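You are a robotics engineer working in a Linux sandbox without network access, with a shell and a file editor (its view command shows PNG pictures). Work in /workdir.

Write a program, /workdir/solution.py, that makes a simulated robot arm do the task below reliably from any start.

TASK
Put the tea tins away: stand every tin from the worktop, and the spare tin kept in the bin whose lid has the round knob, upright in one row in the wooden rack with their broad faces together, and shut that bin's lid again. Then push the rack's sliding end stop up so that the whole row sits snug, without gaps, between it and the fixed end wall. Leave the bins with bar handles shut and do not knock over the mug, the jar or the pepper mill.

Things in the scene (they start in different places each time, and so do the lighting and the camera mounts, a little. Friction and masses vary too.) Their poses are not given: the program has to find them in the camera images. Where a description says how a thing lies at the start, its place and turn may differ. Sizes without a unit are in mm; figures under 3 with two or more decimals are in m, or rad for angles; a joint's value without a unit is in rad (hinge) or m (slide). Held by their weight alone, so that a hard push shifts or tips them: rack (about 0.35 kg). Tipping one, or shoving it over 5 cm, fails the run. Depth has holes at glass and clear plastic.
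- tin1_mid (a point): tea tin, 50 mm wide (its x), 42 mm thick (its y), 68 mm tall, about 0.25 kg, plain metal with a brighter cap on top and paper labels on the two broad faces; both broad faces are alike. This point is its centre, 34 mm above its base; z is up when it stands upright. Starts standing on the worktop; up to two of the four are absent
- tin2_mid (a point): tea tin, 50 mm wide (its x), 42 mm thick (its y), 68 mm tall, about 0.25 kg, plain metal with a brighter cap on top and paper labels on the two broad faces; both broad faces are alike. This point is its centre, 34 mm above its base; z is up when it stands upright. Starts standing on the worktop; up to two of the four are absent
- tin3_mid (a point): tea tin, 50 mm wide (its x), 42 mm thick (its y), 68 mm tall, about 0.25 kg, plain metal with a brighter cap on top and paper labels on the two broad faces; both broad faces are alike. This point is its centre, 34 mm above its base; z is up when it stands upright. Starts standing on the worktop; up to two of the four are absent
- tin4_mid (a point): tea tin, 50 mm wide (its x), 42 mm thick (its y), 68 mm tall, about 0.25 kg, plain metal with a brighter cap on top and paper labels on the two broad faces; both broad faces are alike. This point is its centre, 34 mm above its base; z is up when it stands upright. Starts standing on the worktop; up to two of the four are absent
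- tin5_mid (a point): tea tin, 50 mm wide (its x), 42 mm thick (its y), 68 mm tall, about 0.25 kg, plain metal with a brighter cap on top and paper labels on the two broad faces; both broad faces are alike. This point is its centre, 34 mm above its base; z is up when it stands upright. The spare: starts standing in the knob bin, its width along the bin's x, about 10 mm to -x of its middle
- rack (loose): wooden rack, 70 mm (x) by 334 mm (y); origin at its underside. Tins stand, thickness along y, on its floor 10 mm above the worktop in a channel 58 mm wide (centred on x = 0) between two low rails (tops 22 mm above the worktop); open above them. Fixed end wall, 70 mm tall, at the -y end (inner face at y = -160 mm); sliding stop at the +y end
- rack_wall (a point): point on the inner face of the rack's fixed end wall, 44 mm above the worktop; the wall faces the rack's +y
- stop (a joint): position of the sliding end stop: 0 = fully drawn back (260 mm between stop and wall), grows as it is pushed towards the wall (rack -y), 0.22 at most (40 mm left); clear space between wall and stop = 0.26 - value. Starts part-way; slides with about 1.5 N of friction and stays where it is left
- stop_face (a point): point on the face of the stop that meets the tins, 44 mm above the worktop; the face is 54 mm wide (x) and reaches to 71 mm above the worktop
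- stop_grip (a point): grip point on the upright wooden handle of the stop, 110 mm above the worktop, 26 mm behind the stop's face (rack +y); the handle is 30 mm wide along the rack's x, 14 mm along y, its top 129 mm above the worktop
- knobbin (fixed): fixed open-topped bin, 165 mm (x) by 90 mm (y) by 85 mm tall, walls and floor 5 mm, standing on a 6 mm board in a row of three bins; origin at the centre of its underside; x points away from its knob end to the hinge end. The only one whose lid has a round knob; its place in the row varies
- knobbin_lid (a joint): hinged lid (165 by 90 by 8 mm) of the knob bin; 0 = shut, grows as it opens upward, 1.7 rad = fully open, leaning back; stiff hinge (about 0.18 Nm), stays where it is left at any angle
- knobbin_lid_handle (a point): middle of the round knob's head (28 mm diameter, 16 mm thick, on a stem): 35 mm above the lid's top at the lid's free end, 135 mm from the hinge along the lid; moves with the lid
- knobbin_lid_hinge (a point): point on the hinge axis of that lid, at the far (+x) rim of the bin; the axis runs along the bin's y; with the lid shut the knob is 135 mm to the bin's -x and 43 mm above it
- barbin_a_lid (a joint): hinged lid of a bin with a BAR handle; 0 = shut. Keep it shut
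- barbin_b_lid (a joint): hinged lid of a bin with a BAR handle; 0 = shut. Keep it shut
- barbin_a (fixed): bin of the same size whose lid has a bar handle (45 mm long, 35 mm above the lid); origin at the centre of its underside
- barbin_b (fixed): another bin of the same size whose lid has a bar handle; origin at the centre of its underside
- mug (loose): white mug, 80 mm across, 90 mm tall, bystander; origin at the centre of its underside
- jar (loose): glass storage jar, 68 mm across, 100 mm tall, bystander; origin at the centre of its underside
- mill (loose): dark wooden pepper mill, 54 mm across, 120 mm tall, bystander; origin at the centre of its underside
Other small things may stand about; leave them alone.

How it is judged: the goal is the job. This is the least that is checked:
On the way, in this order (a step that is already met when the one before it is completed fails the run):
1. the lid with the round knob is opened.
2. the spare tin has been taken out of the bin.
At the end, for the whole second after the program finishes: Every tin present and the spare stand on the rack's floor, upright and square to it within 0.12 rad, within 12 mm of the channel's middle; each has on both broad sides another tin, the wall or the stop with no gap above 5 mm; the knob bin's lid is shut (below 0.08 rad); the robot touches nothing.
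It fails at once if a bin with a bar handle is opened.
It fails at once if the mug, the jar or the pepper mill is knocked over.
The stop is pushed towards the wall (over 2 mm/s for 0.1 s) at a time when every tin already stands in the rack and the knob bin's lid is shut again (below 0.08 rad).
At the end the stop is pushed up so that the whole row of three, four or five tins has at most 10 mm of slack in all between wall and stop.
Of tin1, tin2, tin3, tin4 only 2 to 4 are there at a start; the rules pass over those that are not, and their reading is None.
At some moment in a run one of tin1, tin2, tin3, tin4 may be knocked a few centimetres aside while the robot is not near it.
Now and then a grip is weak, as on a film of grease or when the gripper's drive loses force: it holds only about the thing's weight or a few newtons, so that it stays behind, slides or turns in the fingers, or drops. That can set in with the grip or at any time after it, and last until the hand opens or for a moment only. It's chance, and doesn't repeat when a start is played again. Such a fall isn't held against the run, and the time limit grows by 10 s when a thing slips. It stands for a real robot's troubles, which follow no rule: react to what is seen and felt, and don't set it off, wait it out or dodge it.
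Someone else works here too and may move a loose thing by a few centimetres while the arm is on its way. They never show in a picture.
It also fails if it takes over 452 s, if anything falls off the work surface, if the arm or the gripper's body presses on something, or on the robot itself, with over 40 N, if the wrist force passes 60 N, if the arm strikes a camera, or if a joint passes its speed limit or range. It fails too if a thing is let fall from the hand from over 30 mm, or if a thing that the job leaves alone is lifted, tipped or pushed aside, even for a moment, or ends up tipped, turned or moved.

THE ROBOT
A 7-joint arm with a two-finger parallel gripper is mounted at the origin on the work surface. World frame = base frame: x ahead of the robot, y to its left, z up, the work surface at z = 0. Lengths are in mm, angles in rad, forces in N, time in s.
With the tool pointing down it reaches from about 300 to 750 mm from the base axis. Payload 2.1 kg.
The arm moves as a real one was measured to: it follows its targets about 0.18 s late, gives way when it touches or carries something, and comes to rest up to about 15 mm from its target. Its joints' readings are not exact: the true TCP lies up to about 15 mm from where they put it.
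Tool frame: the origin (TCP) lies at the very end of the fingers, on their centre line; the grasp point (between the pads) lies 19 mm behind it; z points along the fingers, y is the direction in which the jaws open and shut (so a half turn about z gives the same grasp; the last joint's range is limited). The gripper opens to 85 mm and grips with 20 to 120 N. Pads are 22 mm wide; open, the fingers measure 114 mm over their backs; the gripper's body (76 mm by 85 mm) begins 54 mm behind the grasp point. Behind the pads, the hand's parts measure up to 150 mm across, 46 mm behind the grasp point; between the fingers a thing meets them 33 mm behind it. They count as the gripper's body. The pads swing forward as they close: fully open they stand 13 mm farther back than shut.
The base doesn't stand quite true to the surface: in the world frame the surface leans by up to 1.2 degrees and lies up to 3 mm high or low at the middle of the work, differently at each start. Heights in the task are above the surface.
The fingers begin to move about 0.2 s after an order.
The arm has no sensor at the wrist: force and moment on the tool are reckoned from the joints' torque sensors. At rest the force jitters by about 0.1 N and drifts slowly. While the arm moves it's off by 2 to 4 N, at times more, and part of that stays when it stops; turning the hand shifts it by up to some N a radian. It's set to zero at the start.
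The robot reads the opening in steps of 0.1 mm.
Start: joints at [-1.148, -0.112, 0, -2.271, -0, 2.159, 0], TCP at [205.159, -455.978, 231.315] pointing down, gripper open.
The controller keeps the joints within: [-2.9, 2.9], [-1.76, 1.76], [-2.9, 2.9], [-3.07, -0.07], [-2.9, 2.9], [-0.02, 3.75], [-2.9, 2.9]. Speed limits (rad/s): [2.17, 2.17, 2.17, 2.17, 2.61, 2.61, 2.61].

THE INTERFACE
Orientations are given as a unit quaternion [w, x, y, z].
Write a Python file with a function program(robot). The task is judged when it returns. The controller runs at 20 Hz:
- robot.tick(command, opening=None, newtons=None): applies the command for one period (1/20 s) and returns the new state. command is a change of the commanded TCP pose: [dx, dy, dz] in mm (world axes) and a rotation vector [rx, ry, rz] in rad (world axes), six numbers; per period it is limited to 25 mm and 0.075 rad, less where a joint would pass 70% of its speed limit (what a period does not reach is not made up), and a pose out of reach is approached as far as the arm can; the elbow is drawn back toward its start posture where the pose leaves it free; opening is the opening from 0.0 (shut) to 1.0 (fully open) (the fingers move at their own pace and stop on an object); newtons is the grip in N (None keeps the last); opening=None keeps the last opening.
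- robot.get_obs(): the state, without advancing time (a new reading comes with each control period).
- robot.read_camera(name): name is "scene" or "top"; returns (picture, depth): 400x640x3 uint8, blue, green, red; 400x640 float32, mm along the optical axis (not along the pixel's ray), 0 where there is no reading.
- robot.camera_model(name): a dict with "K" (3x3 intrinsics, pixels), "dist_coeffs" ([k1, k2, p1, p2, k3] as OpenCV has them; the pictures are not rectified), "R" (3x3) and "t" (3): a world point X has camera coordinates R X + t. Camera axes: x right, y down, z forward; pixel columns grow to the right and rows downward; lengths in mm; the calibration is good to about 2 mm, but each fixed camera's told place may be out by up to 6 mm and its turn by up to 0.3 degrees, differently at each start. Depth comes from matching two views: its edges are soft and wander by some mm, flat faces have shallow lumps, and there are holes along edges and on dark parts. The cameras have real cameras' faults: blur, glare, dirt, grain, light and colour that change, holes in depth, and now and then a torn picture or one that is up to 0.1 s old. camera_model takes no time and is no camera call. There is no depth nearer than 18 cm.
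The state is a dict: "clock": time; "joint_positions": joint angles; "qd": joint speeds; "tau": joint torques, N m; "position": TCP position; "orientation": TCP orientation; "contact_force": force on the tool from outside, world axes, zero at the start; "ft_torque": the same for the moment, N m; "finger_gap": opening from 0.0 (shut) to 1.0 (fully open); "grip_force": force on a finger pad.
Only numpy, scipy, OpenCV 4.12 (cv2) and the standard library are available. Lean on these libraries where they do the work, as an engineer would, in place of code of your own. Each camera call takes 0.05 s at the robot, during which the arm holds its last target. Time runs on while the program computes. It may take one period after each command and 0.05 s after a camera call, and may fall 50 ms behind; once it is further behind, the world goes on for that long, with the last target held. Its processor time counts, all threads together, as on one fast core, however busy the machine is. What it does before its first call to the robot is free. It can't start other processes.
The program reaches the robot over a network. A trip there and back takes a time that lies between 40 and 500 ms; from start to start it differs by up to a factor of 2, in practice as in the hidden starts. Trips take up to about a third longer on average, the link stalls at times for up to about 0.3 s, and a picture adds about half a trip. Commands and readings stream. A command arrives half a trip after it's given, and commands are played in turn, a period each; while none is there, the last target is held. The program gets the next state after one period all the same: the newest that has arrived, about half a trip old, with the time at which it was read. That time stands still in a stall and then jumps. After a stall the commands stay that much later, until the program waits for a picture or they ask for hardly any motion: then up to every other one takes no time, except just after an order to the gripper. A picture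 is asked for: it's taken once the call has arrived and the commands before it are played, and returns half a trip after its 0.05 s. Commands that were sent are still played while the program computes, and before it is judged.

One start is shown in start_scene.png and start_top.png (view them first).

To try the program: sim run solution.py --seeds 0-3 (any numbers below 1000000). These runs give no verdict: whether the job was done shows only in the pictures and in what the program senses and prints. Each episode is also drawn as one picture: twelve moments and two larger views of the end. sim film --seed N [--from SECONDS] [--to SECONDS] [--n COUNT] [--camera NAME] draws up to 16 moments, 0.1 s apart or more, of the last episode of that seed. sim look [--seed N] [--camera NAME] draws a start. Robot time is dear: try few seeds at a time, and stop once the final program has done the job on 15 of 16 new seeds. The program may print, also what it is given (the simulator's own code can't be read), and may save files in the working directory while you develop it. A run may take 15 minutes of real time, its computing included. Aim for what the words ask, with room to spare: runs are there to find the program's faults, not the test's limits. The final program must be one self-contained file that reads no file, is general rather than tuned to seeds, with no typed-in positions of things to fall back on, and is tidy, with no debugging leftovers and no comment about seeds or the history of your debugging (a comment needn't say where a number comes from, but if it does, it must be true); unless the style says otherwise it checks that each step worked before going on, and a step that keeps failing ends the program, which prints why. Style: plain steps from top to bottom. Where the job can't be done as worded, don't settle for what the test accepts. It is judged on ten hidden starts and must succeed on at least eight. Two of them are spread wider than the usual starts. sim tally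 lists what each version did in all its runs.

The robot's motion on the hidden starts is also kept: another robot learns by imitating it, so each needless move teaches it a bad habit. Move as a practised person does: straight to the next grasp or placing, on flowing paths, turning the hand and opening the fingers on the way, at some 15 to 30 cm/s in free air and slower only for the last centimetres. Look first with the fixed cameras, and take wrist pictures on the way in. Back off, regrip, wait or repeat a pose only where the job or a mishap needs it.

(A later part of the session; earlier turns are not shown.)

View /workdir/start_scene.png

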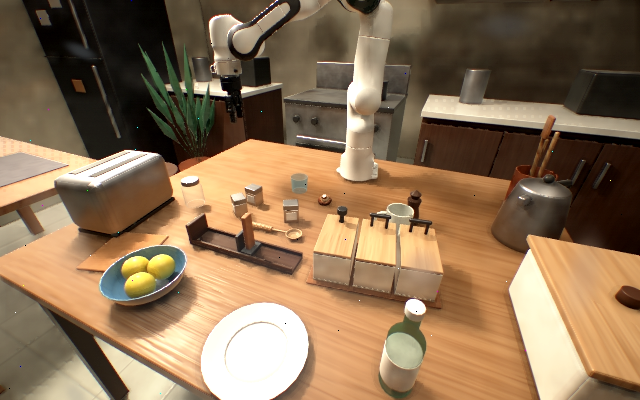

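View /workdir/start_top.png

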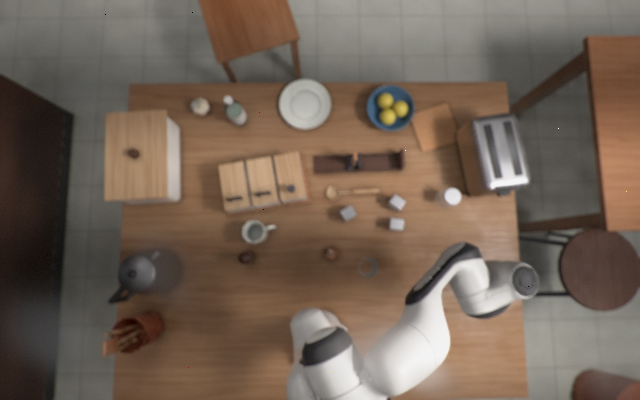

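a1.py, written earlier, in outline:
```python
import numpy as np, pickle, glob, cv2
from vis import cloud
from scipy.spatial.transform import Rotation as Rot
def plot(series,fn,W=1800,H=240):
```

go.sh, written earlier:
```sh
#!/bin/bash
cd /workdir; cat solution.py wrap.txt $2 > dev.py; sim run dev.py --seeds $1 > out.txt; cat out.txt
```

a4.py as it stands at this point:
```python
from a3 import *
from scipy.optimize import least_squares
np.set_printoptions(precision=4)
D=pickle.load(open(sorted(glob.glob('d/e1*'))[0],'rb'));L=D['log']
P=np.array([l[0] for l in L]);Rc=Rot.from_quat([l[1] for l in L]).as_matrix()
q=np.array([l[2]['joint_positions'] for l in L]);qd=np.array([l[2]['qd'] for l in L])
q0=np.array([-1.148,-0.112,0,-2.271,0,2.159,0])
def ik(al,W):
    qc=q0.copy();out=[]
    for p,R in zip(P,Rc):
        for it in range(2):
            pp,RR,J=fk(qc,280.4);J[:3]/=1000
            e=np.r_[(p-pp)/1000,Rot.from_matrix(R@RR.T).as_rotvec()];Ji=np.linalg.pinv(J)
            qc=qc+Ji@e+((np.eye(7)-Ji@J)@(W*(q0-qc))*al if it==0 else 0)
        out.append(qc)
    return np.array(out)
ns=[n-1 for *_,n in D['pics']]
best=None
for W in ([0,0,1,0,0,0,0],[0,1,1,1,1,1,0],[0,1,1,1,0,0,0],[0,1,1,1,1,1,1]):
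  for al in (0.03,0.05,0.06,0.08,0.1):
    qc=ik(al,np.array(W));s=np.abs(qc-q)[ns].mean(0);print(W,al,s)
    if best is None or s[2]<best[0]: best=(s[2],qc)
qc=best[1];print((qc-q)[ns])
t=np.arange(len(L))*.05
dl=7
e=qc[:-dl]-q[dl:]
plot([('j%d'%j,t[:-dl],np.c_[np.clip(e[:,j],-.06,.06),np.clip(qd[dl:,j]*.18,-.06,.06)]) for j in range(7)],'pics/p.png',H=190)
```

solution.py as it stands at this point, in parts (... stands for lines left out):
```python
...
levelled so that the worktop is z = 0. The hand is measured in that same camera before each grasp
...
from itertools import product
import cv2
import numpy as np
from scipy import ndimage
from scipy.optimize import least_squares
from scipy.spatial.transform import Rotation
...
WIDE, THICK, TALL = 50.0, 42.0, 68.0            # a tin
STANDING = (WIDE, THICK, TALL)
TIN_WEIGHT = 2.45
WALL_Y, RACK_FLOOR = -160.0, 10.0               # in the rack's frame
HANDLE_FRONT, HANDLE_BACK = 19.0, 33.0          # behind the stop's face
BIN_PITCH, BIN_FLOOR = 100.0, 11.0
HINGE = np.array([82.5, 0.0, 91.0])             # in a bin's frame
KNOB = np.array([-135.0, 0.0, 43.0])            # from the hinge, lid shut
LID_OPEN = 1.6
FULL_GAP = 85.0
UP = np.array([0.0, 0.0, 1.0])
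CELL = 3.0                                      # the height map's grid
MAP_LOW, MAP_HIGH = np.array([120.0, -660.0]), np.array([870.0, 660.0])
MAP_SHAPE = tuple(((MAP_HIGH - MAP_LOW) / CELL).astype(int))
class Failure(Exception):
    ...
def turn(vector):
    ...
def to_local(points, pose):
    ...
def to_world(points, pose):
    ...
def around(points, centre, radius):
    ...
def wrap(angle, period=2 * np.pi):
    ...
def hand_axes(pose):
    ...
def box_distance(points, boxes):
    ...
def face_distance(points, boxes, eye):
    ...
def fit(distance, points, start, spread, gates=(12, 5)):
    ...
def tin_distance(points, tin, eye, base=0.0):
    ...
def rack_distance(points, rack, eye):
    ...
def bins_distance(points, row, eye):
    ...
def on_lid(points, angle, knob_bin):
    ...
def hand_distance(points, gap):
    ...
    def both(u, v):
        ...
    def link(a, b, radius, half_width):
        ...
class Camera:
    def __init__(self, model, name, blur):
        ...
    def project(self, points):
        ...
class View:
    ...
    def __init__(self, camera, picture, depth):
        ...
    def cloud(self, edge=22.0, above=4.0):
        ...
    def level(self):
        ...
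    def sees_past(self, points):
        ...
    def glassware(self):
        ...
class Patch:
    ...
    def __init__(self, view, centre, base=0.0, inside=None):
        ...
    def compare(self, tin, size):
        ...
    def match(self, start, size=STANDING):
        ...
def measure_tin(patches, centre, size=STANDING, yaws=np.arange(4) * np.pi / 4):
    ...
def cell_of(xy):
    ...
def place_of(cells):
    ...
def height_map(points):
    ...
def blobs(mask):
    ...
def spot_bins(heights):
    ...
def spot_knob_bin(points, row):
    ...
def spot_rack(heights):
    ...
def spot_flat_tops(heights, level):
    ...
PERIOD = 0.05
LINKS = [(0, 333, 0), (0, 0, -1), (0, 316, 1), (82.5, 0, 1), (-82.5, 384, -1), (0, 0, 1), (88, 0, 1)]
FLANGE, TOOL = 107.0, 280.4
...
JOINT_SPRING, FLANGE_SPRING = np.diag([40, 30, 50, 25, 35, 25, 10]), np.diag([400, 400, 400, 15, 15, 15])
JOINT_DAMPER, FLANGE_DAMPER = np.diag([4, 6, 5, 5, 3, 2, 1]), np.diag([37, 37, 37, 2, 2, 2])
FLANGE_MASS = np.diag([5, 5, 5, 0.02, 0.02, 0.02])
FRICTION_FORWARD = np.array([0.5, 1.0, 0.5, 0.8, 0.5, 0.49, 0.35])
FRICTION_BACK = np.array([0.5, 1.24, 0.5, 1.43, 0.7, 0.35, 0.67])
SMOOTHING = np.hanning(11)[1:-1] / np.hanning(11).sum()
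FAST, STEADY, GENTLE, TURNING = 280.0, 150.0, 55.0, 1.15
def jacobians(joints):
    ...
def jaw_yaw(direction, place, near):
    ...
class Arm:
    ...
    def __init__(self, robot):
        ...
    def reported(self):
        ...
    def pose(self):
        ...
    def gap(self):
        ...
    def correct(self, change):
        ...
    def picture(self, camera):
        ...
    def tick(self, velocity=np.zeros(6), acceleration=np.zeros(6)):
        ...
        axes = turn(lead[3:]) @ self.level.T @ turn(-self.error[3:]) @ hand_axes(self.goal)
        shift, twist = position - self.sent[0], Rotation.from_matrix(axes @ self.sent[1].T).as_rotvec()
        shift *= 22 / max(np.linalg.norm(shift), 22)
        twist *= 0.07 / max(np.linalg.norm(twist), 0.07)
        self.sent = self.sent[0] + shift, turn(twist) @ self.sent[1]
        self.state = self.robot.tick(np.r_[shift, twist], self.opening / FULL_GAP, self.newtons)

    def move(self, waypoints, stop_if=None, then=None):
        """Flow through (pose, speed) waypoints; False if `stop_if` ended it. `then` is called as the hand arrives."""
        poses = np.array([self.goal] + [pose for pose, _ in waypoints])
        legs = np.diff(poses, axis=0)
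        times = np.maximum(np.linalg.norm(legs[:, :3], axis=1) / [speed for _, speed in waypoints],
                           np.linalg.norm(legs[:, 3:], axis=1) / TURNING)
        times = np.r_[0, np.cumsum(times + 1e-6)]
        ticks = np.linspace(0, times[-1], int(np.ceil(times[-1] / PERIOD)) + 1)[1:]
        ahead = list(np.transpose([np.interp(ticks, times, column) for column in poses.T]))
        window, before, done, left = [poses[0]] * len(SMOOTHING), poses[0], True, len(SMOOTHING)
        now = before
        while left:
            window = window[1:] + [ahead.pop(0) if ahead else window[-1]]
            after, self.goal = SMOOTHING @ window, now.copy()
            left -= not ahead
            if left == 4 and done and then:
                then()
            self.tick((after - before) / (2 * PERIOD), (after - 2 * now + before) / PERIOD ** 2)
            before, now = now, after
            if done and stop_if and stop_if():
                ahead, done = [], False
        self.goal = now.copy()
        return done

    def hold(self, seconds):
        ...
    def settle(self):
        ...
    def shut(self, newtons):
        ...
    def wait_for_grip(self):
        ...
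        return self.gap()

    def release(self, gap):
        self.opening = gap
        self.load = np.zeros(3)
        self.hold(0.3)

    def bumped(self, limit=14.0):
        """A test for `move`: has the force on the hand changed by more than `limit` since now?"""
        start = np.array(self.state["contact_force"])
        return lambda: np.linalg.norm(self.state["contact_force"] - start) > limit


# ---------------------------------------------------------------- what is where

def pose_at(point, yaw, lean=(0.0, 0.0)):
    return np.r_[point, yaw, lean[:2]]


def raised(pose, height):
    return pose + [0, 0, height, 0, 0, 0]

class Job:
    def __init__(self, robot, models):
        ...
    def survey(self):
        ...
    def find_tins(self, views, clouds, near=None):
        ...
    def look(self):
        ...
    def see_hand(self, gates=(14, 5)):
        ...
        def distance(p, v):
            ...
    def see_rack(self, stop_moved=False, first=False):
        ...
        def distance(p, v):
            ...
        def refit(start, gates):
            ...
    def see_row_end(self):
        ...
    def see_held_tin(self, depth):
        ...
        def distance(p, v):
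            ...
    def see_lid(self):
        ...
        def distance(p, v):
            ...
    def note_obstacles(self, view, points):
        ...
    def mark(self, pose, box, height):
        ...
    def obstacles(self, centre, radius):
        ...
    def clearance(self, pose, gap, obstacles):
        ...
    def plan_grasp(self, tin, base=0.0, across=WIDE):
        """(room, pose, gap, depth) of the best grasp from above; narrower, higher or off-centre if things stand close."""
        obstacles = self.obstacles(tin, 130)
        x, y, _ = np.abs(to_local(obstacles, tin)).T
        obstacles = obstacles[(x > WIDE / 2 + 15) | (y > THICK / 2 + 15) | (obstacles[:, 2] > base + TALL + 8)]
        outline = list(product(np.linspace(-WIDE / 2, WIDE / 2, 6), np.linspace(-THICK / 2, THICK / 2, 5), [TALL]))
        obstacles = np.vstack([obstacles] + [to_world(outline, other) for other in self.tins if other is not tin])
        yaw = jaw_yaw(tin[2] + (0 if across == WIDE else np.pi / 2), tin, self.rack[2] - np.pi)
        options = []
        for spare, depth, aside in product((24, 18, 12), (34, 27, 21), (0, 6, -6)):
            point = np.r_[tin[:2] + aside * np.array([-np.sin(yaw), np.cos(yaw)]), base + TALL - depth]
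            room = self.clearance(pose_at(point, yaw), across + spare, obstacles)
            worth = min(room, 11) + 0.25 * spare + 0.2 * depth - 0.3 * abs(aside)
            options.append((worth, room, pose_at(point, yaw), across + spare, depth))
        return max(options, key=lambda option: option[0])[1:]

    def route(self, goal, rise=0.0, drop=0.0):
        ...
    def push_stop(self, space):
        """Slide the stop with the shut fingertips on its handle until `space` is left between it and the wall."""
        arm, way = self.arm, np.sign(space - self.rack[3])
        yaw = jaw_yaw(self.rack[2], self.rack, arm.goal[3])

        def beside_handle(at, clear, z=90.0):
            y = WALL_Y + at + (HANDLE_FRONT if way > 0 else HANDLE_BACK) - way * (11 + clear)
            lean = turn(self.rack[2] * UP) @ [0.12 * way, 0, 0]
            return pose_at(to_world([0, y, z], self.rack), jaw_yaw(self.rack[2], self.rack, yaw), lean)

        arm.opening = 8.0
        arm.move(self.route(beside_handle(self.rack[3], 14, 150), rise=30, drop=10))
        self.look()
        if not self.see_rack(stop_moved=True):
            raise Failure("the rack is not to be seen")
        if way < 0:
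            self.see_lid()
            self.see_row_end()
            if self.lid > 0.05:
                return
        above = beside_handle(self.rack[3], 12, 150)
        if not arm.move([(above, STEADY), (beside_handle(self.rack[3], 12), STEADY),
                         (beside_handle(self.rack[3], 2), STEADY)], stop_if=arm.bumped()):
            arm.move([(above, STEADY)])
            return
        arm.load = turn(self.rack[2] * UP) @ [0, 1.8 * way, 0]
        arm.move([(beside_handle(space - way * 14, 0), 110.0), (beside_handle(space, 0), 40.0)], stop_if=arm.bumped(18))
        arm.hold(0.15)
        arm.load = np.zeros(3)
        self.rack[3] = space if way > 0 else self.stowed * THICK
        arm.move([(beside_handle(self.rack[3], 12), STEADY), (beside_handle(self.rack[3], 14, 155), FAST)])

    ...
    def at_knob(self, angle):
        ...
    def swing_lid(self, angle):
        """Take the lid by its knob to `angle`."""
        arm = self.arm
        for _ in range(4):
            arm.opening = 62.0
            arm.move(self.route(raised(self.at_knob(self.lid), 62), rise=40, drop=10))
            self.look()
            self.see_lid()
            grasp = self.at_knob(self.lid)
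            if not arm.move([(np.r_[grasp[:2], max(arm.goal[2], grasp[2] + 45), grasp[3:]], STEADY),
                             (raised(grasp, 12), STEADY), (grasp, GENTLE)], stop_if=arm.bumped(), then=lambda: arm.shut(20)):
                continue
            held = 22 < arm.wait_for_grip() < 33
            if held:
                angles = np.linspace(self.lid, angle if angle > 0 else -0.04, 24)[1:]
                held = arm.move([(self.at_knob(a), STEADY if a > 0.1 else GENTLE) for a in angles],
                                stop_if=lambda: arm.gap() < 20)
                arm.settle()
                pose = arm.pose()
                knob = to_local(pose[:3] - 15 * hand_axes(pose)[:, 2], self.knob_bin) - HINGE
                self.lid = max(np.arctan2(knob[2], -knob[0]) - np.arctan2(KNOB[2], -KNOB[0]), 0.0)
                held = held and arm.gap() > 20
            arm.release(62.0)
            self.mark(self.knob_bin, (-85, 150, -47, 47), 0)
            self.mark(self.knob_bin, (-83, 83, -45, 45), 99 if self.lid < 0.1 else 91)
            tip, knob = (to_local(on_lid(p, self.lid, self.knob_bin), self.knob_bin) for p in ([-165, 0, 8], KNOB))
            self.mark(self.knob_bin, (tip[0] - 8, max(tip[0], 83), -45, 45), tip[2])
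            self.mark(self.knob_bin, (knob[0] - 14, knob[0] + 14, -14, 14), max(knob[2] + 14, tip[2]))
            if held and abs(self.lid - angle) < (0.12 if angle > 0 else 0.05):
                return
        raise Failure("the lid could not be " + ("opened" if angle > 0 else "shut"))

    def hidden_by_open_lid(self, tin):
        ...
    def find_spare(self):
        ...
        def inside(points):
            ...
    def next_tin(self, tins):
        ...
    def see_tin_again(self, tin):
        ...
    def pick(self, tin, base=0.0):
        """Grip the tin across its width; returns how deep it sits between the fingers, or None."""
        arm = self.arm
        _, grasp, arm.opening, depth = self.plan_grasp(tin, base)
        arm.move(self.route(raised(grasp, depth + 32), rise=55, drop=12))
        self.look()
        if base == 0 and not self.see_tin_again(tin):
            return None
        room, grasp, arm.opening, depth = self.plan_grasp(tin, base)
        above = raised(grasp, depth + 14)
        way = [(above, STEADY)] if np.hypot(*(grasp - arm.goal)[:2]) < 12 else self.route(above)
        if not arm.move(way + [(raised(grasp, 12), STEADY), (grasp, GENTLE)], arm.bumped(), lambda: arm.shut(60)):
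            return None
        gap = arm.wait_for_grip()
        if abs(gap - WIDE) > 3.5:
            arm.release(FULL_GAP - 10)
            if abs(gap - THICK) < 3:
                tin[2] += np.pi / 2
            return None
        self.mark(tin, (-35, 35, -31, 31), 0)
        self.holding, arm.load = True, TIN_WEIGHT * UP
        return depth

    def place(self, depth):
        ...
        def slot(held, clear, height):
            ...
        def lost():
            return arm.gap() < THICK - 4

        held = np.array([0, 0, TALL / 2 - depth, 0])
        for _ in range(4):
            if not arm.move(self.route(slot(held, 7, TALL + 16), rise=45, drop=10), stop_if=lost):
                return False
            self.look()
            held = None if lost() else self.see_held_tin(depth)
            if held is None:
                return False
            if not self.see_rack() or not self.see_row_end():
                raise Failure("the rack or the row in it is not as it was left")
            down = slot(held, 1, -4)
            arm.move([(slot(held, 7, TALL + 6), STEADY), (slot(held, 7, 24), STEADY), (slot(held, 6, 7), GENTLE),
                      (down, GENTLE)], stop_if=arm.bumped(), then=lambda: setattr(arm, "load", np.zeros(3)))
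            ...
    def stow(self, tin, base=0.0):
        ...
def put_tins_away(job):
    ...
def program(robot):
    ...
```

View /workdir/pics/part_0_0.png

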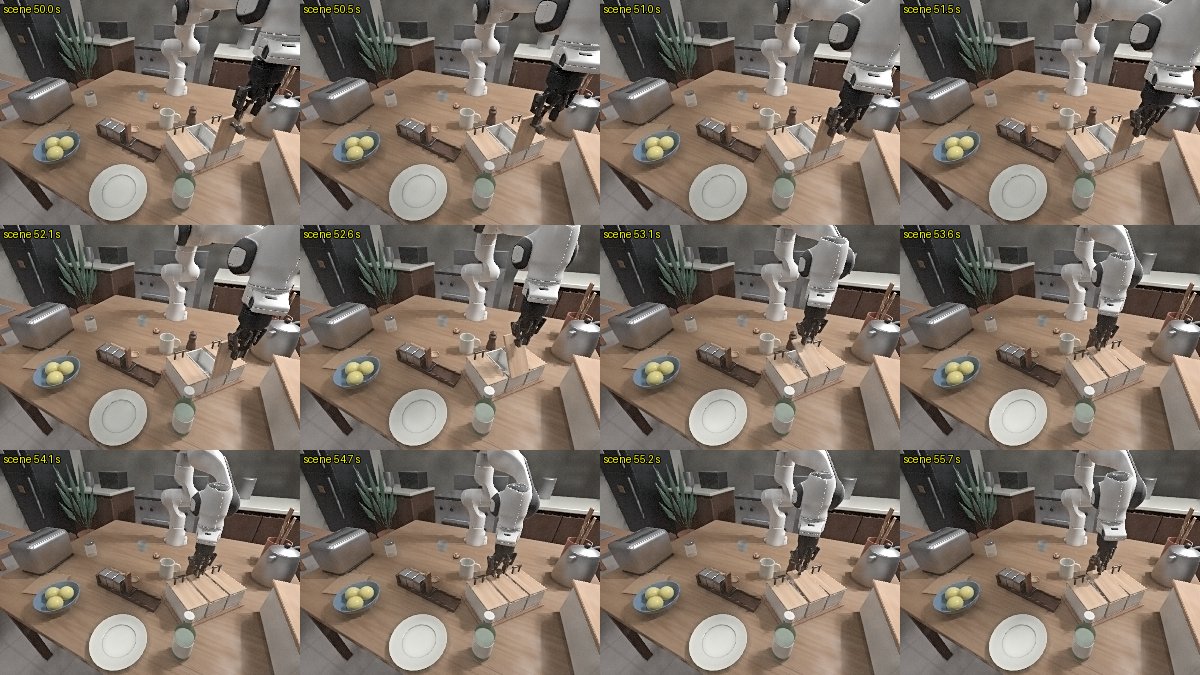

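```bash
cd /workdir; python3 - <<'E'
s=open('solution.py').read()
def R(a,b):
    global s
    assert s.count(a)==1,(a,s.count(a)); s=s.replace(a,b)
R("base + TALL + 8)]","base + TALL + 17)]")
R('''    def move(self, waypoints, stop_if=None, then=None):
        """Flow through (pose, speed) waypoints; False if `stop_if` ended it. `then` is called as the hand arrives."""
''','''    def move(self, waypoints, opening=None, stop_if=None, then=None, newtons=20.0):
        """Flow through (pose, speed) waypoints; False if `stop_if`, or a change in force over `newtons`, ended it.

        The fingers go to `opening` once the first waypoint is passed; `then` is called as the hand arrives.
        """
''')
R("""        now = before
        while left:
""","""        now, force = before, np.array(self.state["contact_force"])
        on_first_leg = (ticks > times[1]).sum()
        while left:
            if opening is not None and done and len(ahead) <= on_first_leg:
                self.opening, opening = opening, None
""")
R("if done and stop_if and stop_if():","""if done and (np.linalg.norm(self.state["contact_force"] - force) > newtons or stop_if and stop_if()):""")
R(s[s.index('\n    def bumped'):s.index('\n\n# ---------------------------------------------------------------- what is where')],'')
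R("""        arm.opening = 8.0
        arm.move(self.route(beside_handle(self.rack[3], 14, 150), rise=30, drop=10))""","""        arm.move(self.route(beside_handle(self.rack[3], 14, 150), rise=45, drop=10), opening=8.0)""")
R("STEADY)], stop_if=arm.bumped()):","STEADY)], newtons=12):")
R(", stop_if=arm.bumped(18))",", newtons=15)")
R("""            arm.opening = 62.0
            arm.move(self.route(raised(self.at_knob(self.lid), 62), rise=40, drop=10))""","""            arm.move(self.route(raised(self.at_knob(self.lid), 62), rise=45, drop=10), opening=62.0)""")
R("stop_if=arm.bumped(), then=lambda: arm.shut(20))","then=lambda: arm.shut(20), newtons=12)")
R("""        _, grasp, arm.opening, depth = self.plan_grasp(tin, base)
        arm.move(self.route(raised(grasp, depth + 32), rise=55, drop=12))""","""        _, grasp, gap, depth = self.plan_grasp(tin, base)
        arm.move(self.route(raised(grasp, depth + 32), rise=55, drop=12), opening=gap)""")
R("arm.bumped(), lambda: arm.shut(60))","then=lambda: arm.shut(60), newtons=12)")
R("""stop_if=arm.bumped(), then=lambda: setattr(arm, "load", np.zeros(3)))""","""then=lambda: setattr(arm, "load", np.zeros(3)), newtons=14)""")
open('solution.py','w').write(s)
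s=open('wrap.txt').read()
R("_LOG['ev'].append(s)","_LOG['ev'].append(s); print(s, file=_F[0], flush=True)")
R("_J = []","_J = []; _F = []")
R(s[s.index("    try: _prog"):],"""    fn = '/workdir/d/r_%d.pkl' % (_t.time() * 1000 % 1e8); print(fn); _F.append(open(fn[:-3] + 'txt', 'w'))
    try: _prog(robot)
    except Exception: print(_tb.format_exc())
    finally: _pk.dump(_LOG, open(fn, 'wb'))
""")
open('wrap.txt','w').write(s)
E
cat > pl.py <<'E'
import sys,pickle,numpy as np
from a1 import plot
L=pickle.load(open(sys.argv[1],'rb'));T=L['ticks']
t=np.array([x[2]['clock'] for x in T]);G=np.array([x[0]-x[4][[0,1,2,5,3,4]] for x in T]);P=np.array([x[1]-x[4][[0,1,2,5,3,4]] for x in T])
a,b=(float(x) for x in sys.argv[2:4]) if len(sys.argv)>2 else (0,999)
dl=min(range(3,14),key=lambda d:np.median(np.abs(P[d:,:3]-G[:-d,:3]).sum(1)));print('delay',dl)
E=P-np.vstack([G[:1]]*dl+[G[:-dl]]);m=(t>a)&(t<b)
v=np.r_[0,np.linalg.norm(np.diff(P[:,:3],axis=0),axis=1)/np.maximum(np.diff(t),.05)]
plot([('pos',t[m],P[m,:3]),('speed',t[m],v[m]),('err',t[m],np.clip(E[m,:3],-12,12)),('rot err',t[m],np.clip(E[m,3:],-.05,.05)),('F',t[m],np.array([x[2]['contact_force'] for x in T])[m]),('grip',t[m],np.array([[x[2]['finger_gap']*85,x[2]['grip_force'],x[3]] for x in T])[m])],'pics/p.png',H=220)
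E
./go.sh 1; f=$(grep -o '/workdir/d/r_[0-9]*' out.txt); cat $f.txt; python3 pl.py $f.pkl 0 40
```

View /workdir/pics/p.png

```text
seed 1: ran (34.8 s, 1.09 s of it while the program computed)
  peaks (forces smoothed over 0.04 s; joint_speed as a share of its limit): {'wrist_N': 27.68, 'joint_speed': 0.59}
  printed:
    /workdir/d/r_24347223.pkl
    Stopped: a tin could not be brought to the rack
seed 1 drawn, picture: /workdir/pics/film_24_1.png
1 run
  0.8 see_rack True [ 652.59 -107.48   10.85  188.43] cpu 0.02
  0.8 see_hand True [10.07  6.72 -7.97  0.98 -1.76 -0.  ] track [ 0.    0.    0.   -0.01 -0.   -0.  ] cpu 0.02
  0.8 survey None [ 652.59 -107.48    0.11  188.43] [578.21 193.23   0.57] [array([ 336.46, -282.78,    1.74]), array([ 362.72, -408.74,    0.18]), array([437.81, -11.63,   0.87]), array([ 454.36, -184.99,   -0.15])] 
  0.8 >> push_stop 248.0
  4.8 see_hand True [ -2.91   8.67 -10.54   2.17   1.29  -0.71] track [ 2.76  1.93 -3.36  0.31 -0.1  -1.05] cpu 0.03
  4.8 see_rack True [ 652.62 -107.44   10.65  188.73] cpu 0.02
  8.0 push_stop None 0.0 
  8.0 >> swing_lid 1.6
 11.0 see_hand True [-8.23  4.45 -9.19  1.53  3.87 -2.08] track [-0.79  1.49  0.45 -0.01 -0.09 -0.2 ] cpu 0.02
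 11.0 see_lid None -0.0 cpu 0.00
 12.5 wait_for_grip 26.96 24.87 track [ 0.97  1.53 -1.47  0.08 -0.18  0.01] 
 15.0 settle None track [-2.94 -2.29  1.36  0.41 -0.97  0.86] F [-1.66  9.18  1.76] 26.96 
 15.3 swing_lid None 1.57 
 15.3 >> pick [437.81 -11.63   0.87] 0.0
 18.2 see_hand True [-5.33  7.2  -7.33  2.01  2.28 -2.1 ] track [ 8.07  6.74 -1.44  3.23 -0.1   0.  ] cpu 0.02
 18.2 see_tin_again True [437.86 -11.88   0.88] cpu 0.01
 19.7 wait_for_grip 49.0 62.19 track [ 9.83  5.86 -2.72  3.65 -0.55  0.08] 
 19.7 pick 34 1.57 
 19.7 >> place 34
 22.1 see_hand True [ -2.6    9.38 -14.26   1.75   1.5   -2.06] track [ 8.18  6.44 -3.26  3.48 -0.88  0.95] cpu 0.02
 22.1 see_held_tin [-4.93  0.81 -3.14  0.  ] cpu 0.01
 22.1 see_rack True [ 649.21 -100.05   11.07  241.09] cpu 0.02
 22.1 see_row_end True 0.0 0 cpu 0.00
 23.3 MOVE STOPPED [ 665.32 -237.67   46.47   -3.03    0.      0.  ] [-7.17  2.79 26.89] 49.00339578454332
 23.6 settle None track [12.59 10.61 49.53  3.03  1.59 -1.53] F [-7.1   3.04 27.91] 49.0 
 24.5 MOVE STOPPED [ 665.15 -236.05  124.85   -3.03    0.      0.  ] [-0.08  0.27 -4.05] 49.00339578454332
 24.5 place False 1.57 
 24.8 >> pick [437.86 -11.88   0.88] 0.0
 27.3 see_hand True [-4.21  5.22 -8.02  1.86  1.59 -1.98] track [ 7.58  8.1   0.35  3.55 -0.67 -0.13] cpu 0.02
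 27.3 see_tin_again False [437.86 -11.88   0.88] cpu 0.03
 27.3 pick None 1.57 
 27.7 >> pick [437.86 -11.88   0.88] 0.0
 29.1 see_hand True [-5.14  6.82 -6.78  2.5   2.34 -1.78] track [10.75  9.32 -4.46  3.44  0.06  0.37] cpu 0.03
 29.1 see_tin_again True [437.86 -11.88   0.88] cpu 0.03
 30.9 wait_for_grip 1.23 0.0 track [ 9.46  7.43 -3.29  3.31  0.06  0.19] 
 31.2 pick None 1.57 
 31.5 >> pick [437.86 -11.88   0.88] 0.0
 32.9 see_hand True [-5.56  5.95 -6.25  2.18  2.23 -1.79] track [ 5.14  5.34 -0.17  3.58 -1.01  0.28] cpu 0.02
 32.9 see_tin_again False [437.86 -11.88   0.88] cpu 0.03
 32.9 pick None 1.57 
delay 7
```

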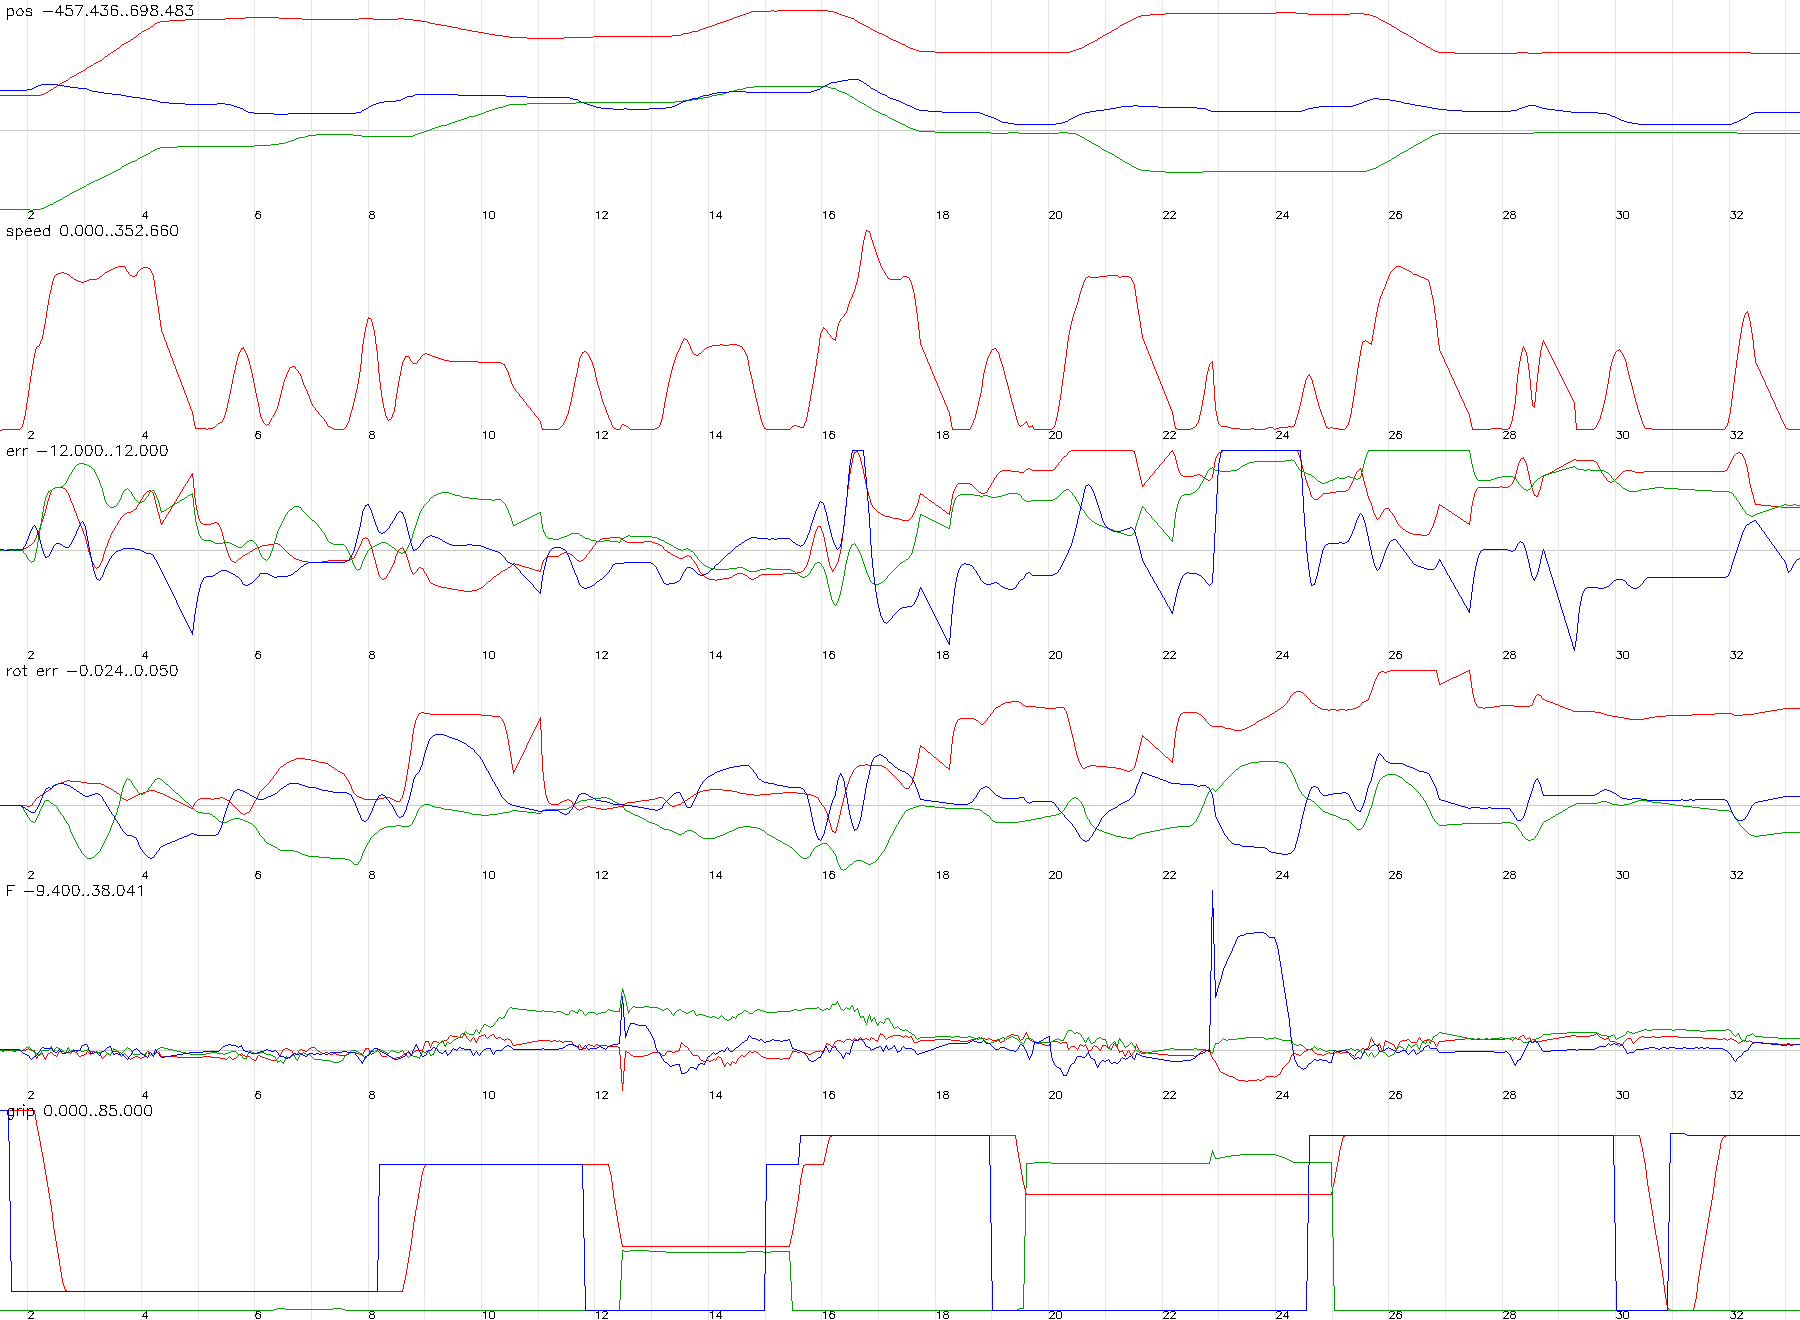

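```bash
cd /workdir; cat > pv.py <<'E'
import sys,pickle,numpy as np,cv2
from solution import *
L=pickle.load(open(sys.argv[1],'rb'))
def view(k):
    n,im,d,st,pose,R,eye,_=L['pics'][k];c=Camera(L['models'][n],n,.5 if n=='scene' else .8);c.R,c.eye=R,eye;return View(c,im,d)
if __name__=='__main__':
  print([(k,p[0],round(p[3]['clock'],1)) for k,p in enumerate(L['pics'])])
  rows=[]
  for k in map(int,sys.argv[2:]):
    v=view(k);P=v.cloud();H=height_map(P[P[:,2]<140])
    h=cv2.applyColorMap(np.clip(H*1.8,0,255).astype(np.uint8),cv2.COLORMAP_TURBO)[40:220,60:380][:, :]
    im=v.picture[140:320,150:470] if v.camera.name=='scene' else v.picture[110:290,180:500]
    rows.append(cv2.resize(np.hstack([im,h]),None,fx=3,fy=3,interpolation=cv2.INTER_CUBIC))
  cv2.imwrite('pics/p.png',np.vstack(rows))
E
python3 pv.py d/r_24347223.pkl 0 3 5; sim film --seed 1 --from 5.5 --to 8 --n 8
```

View /workdir/pics/p.png

```text
[(0, 'scene', 0.4), (1, 'top', 0.8), (2, 'scene', 4.8), (3, 'scene', 11.0), (4, 'scene', 18.2), (5, 'scene', 22.1), (6, 'scene', 27.3), (7, 'scene', 29.1), (8, 'scene', 32.9)]
picture: /workdir/pics/part_1_1.png
```

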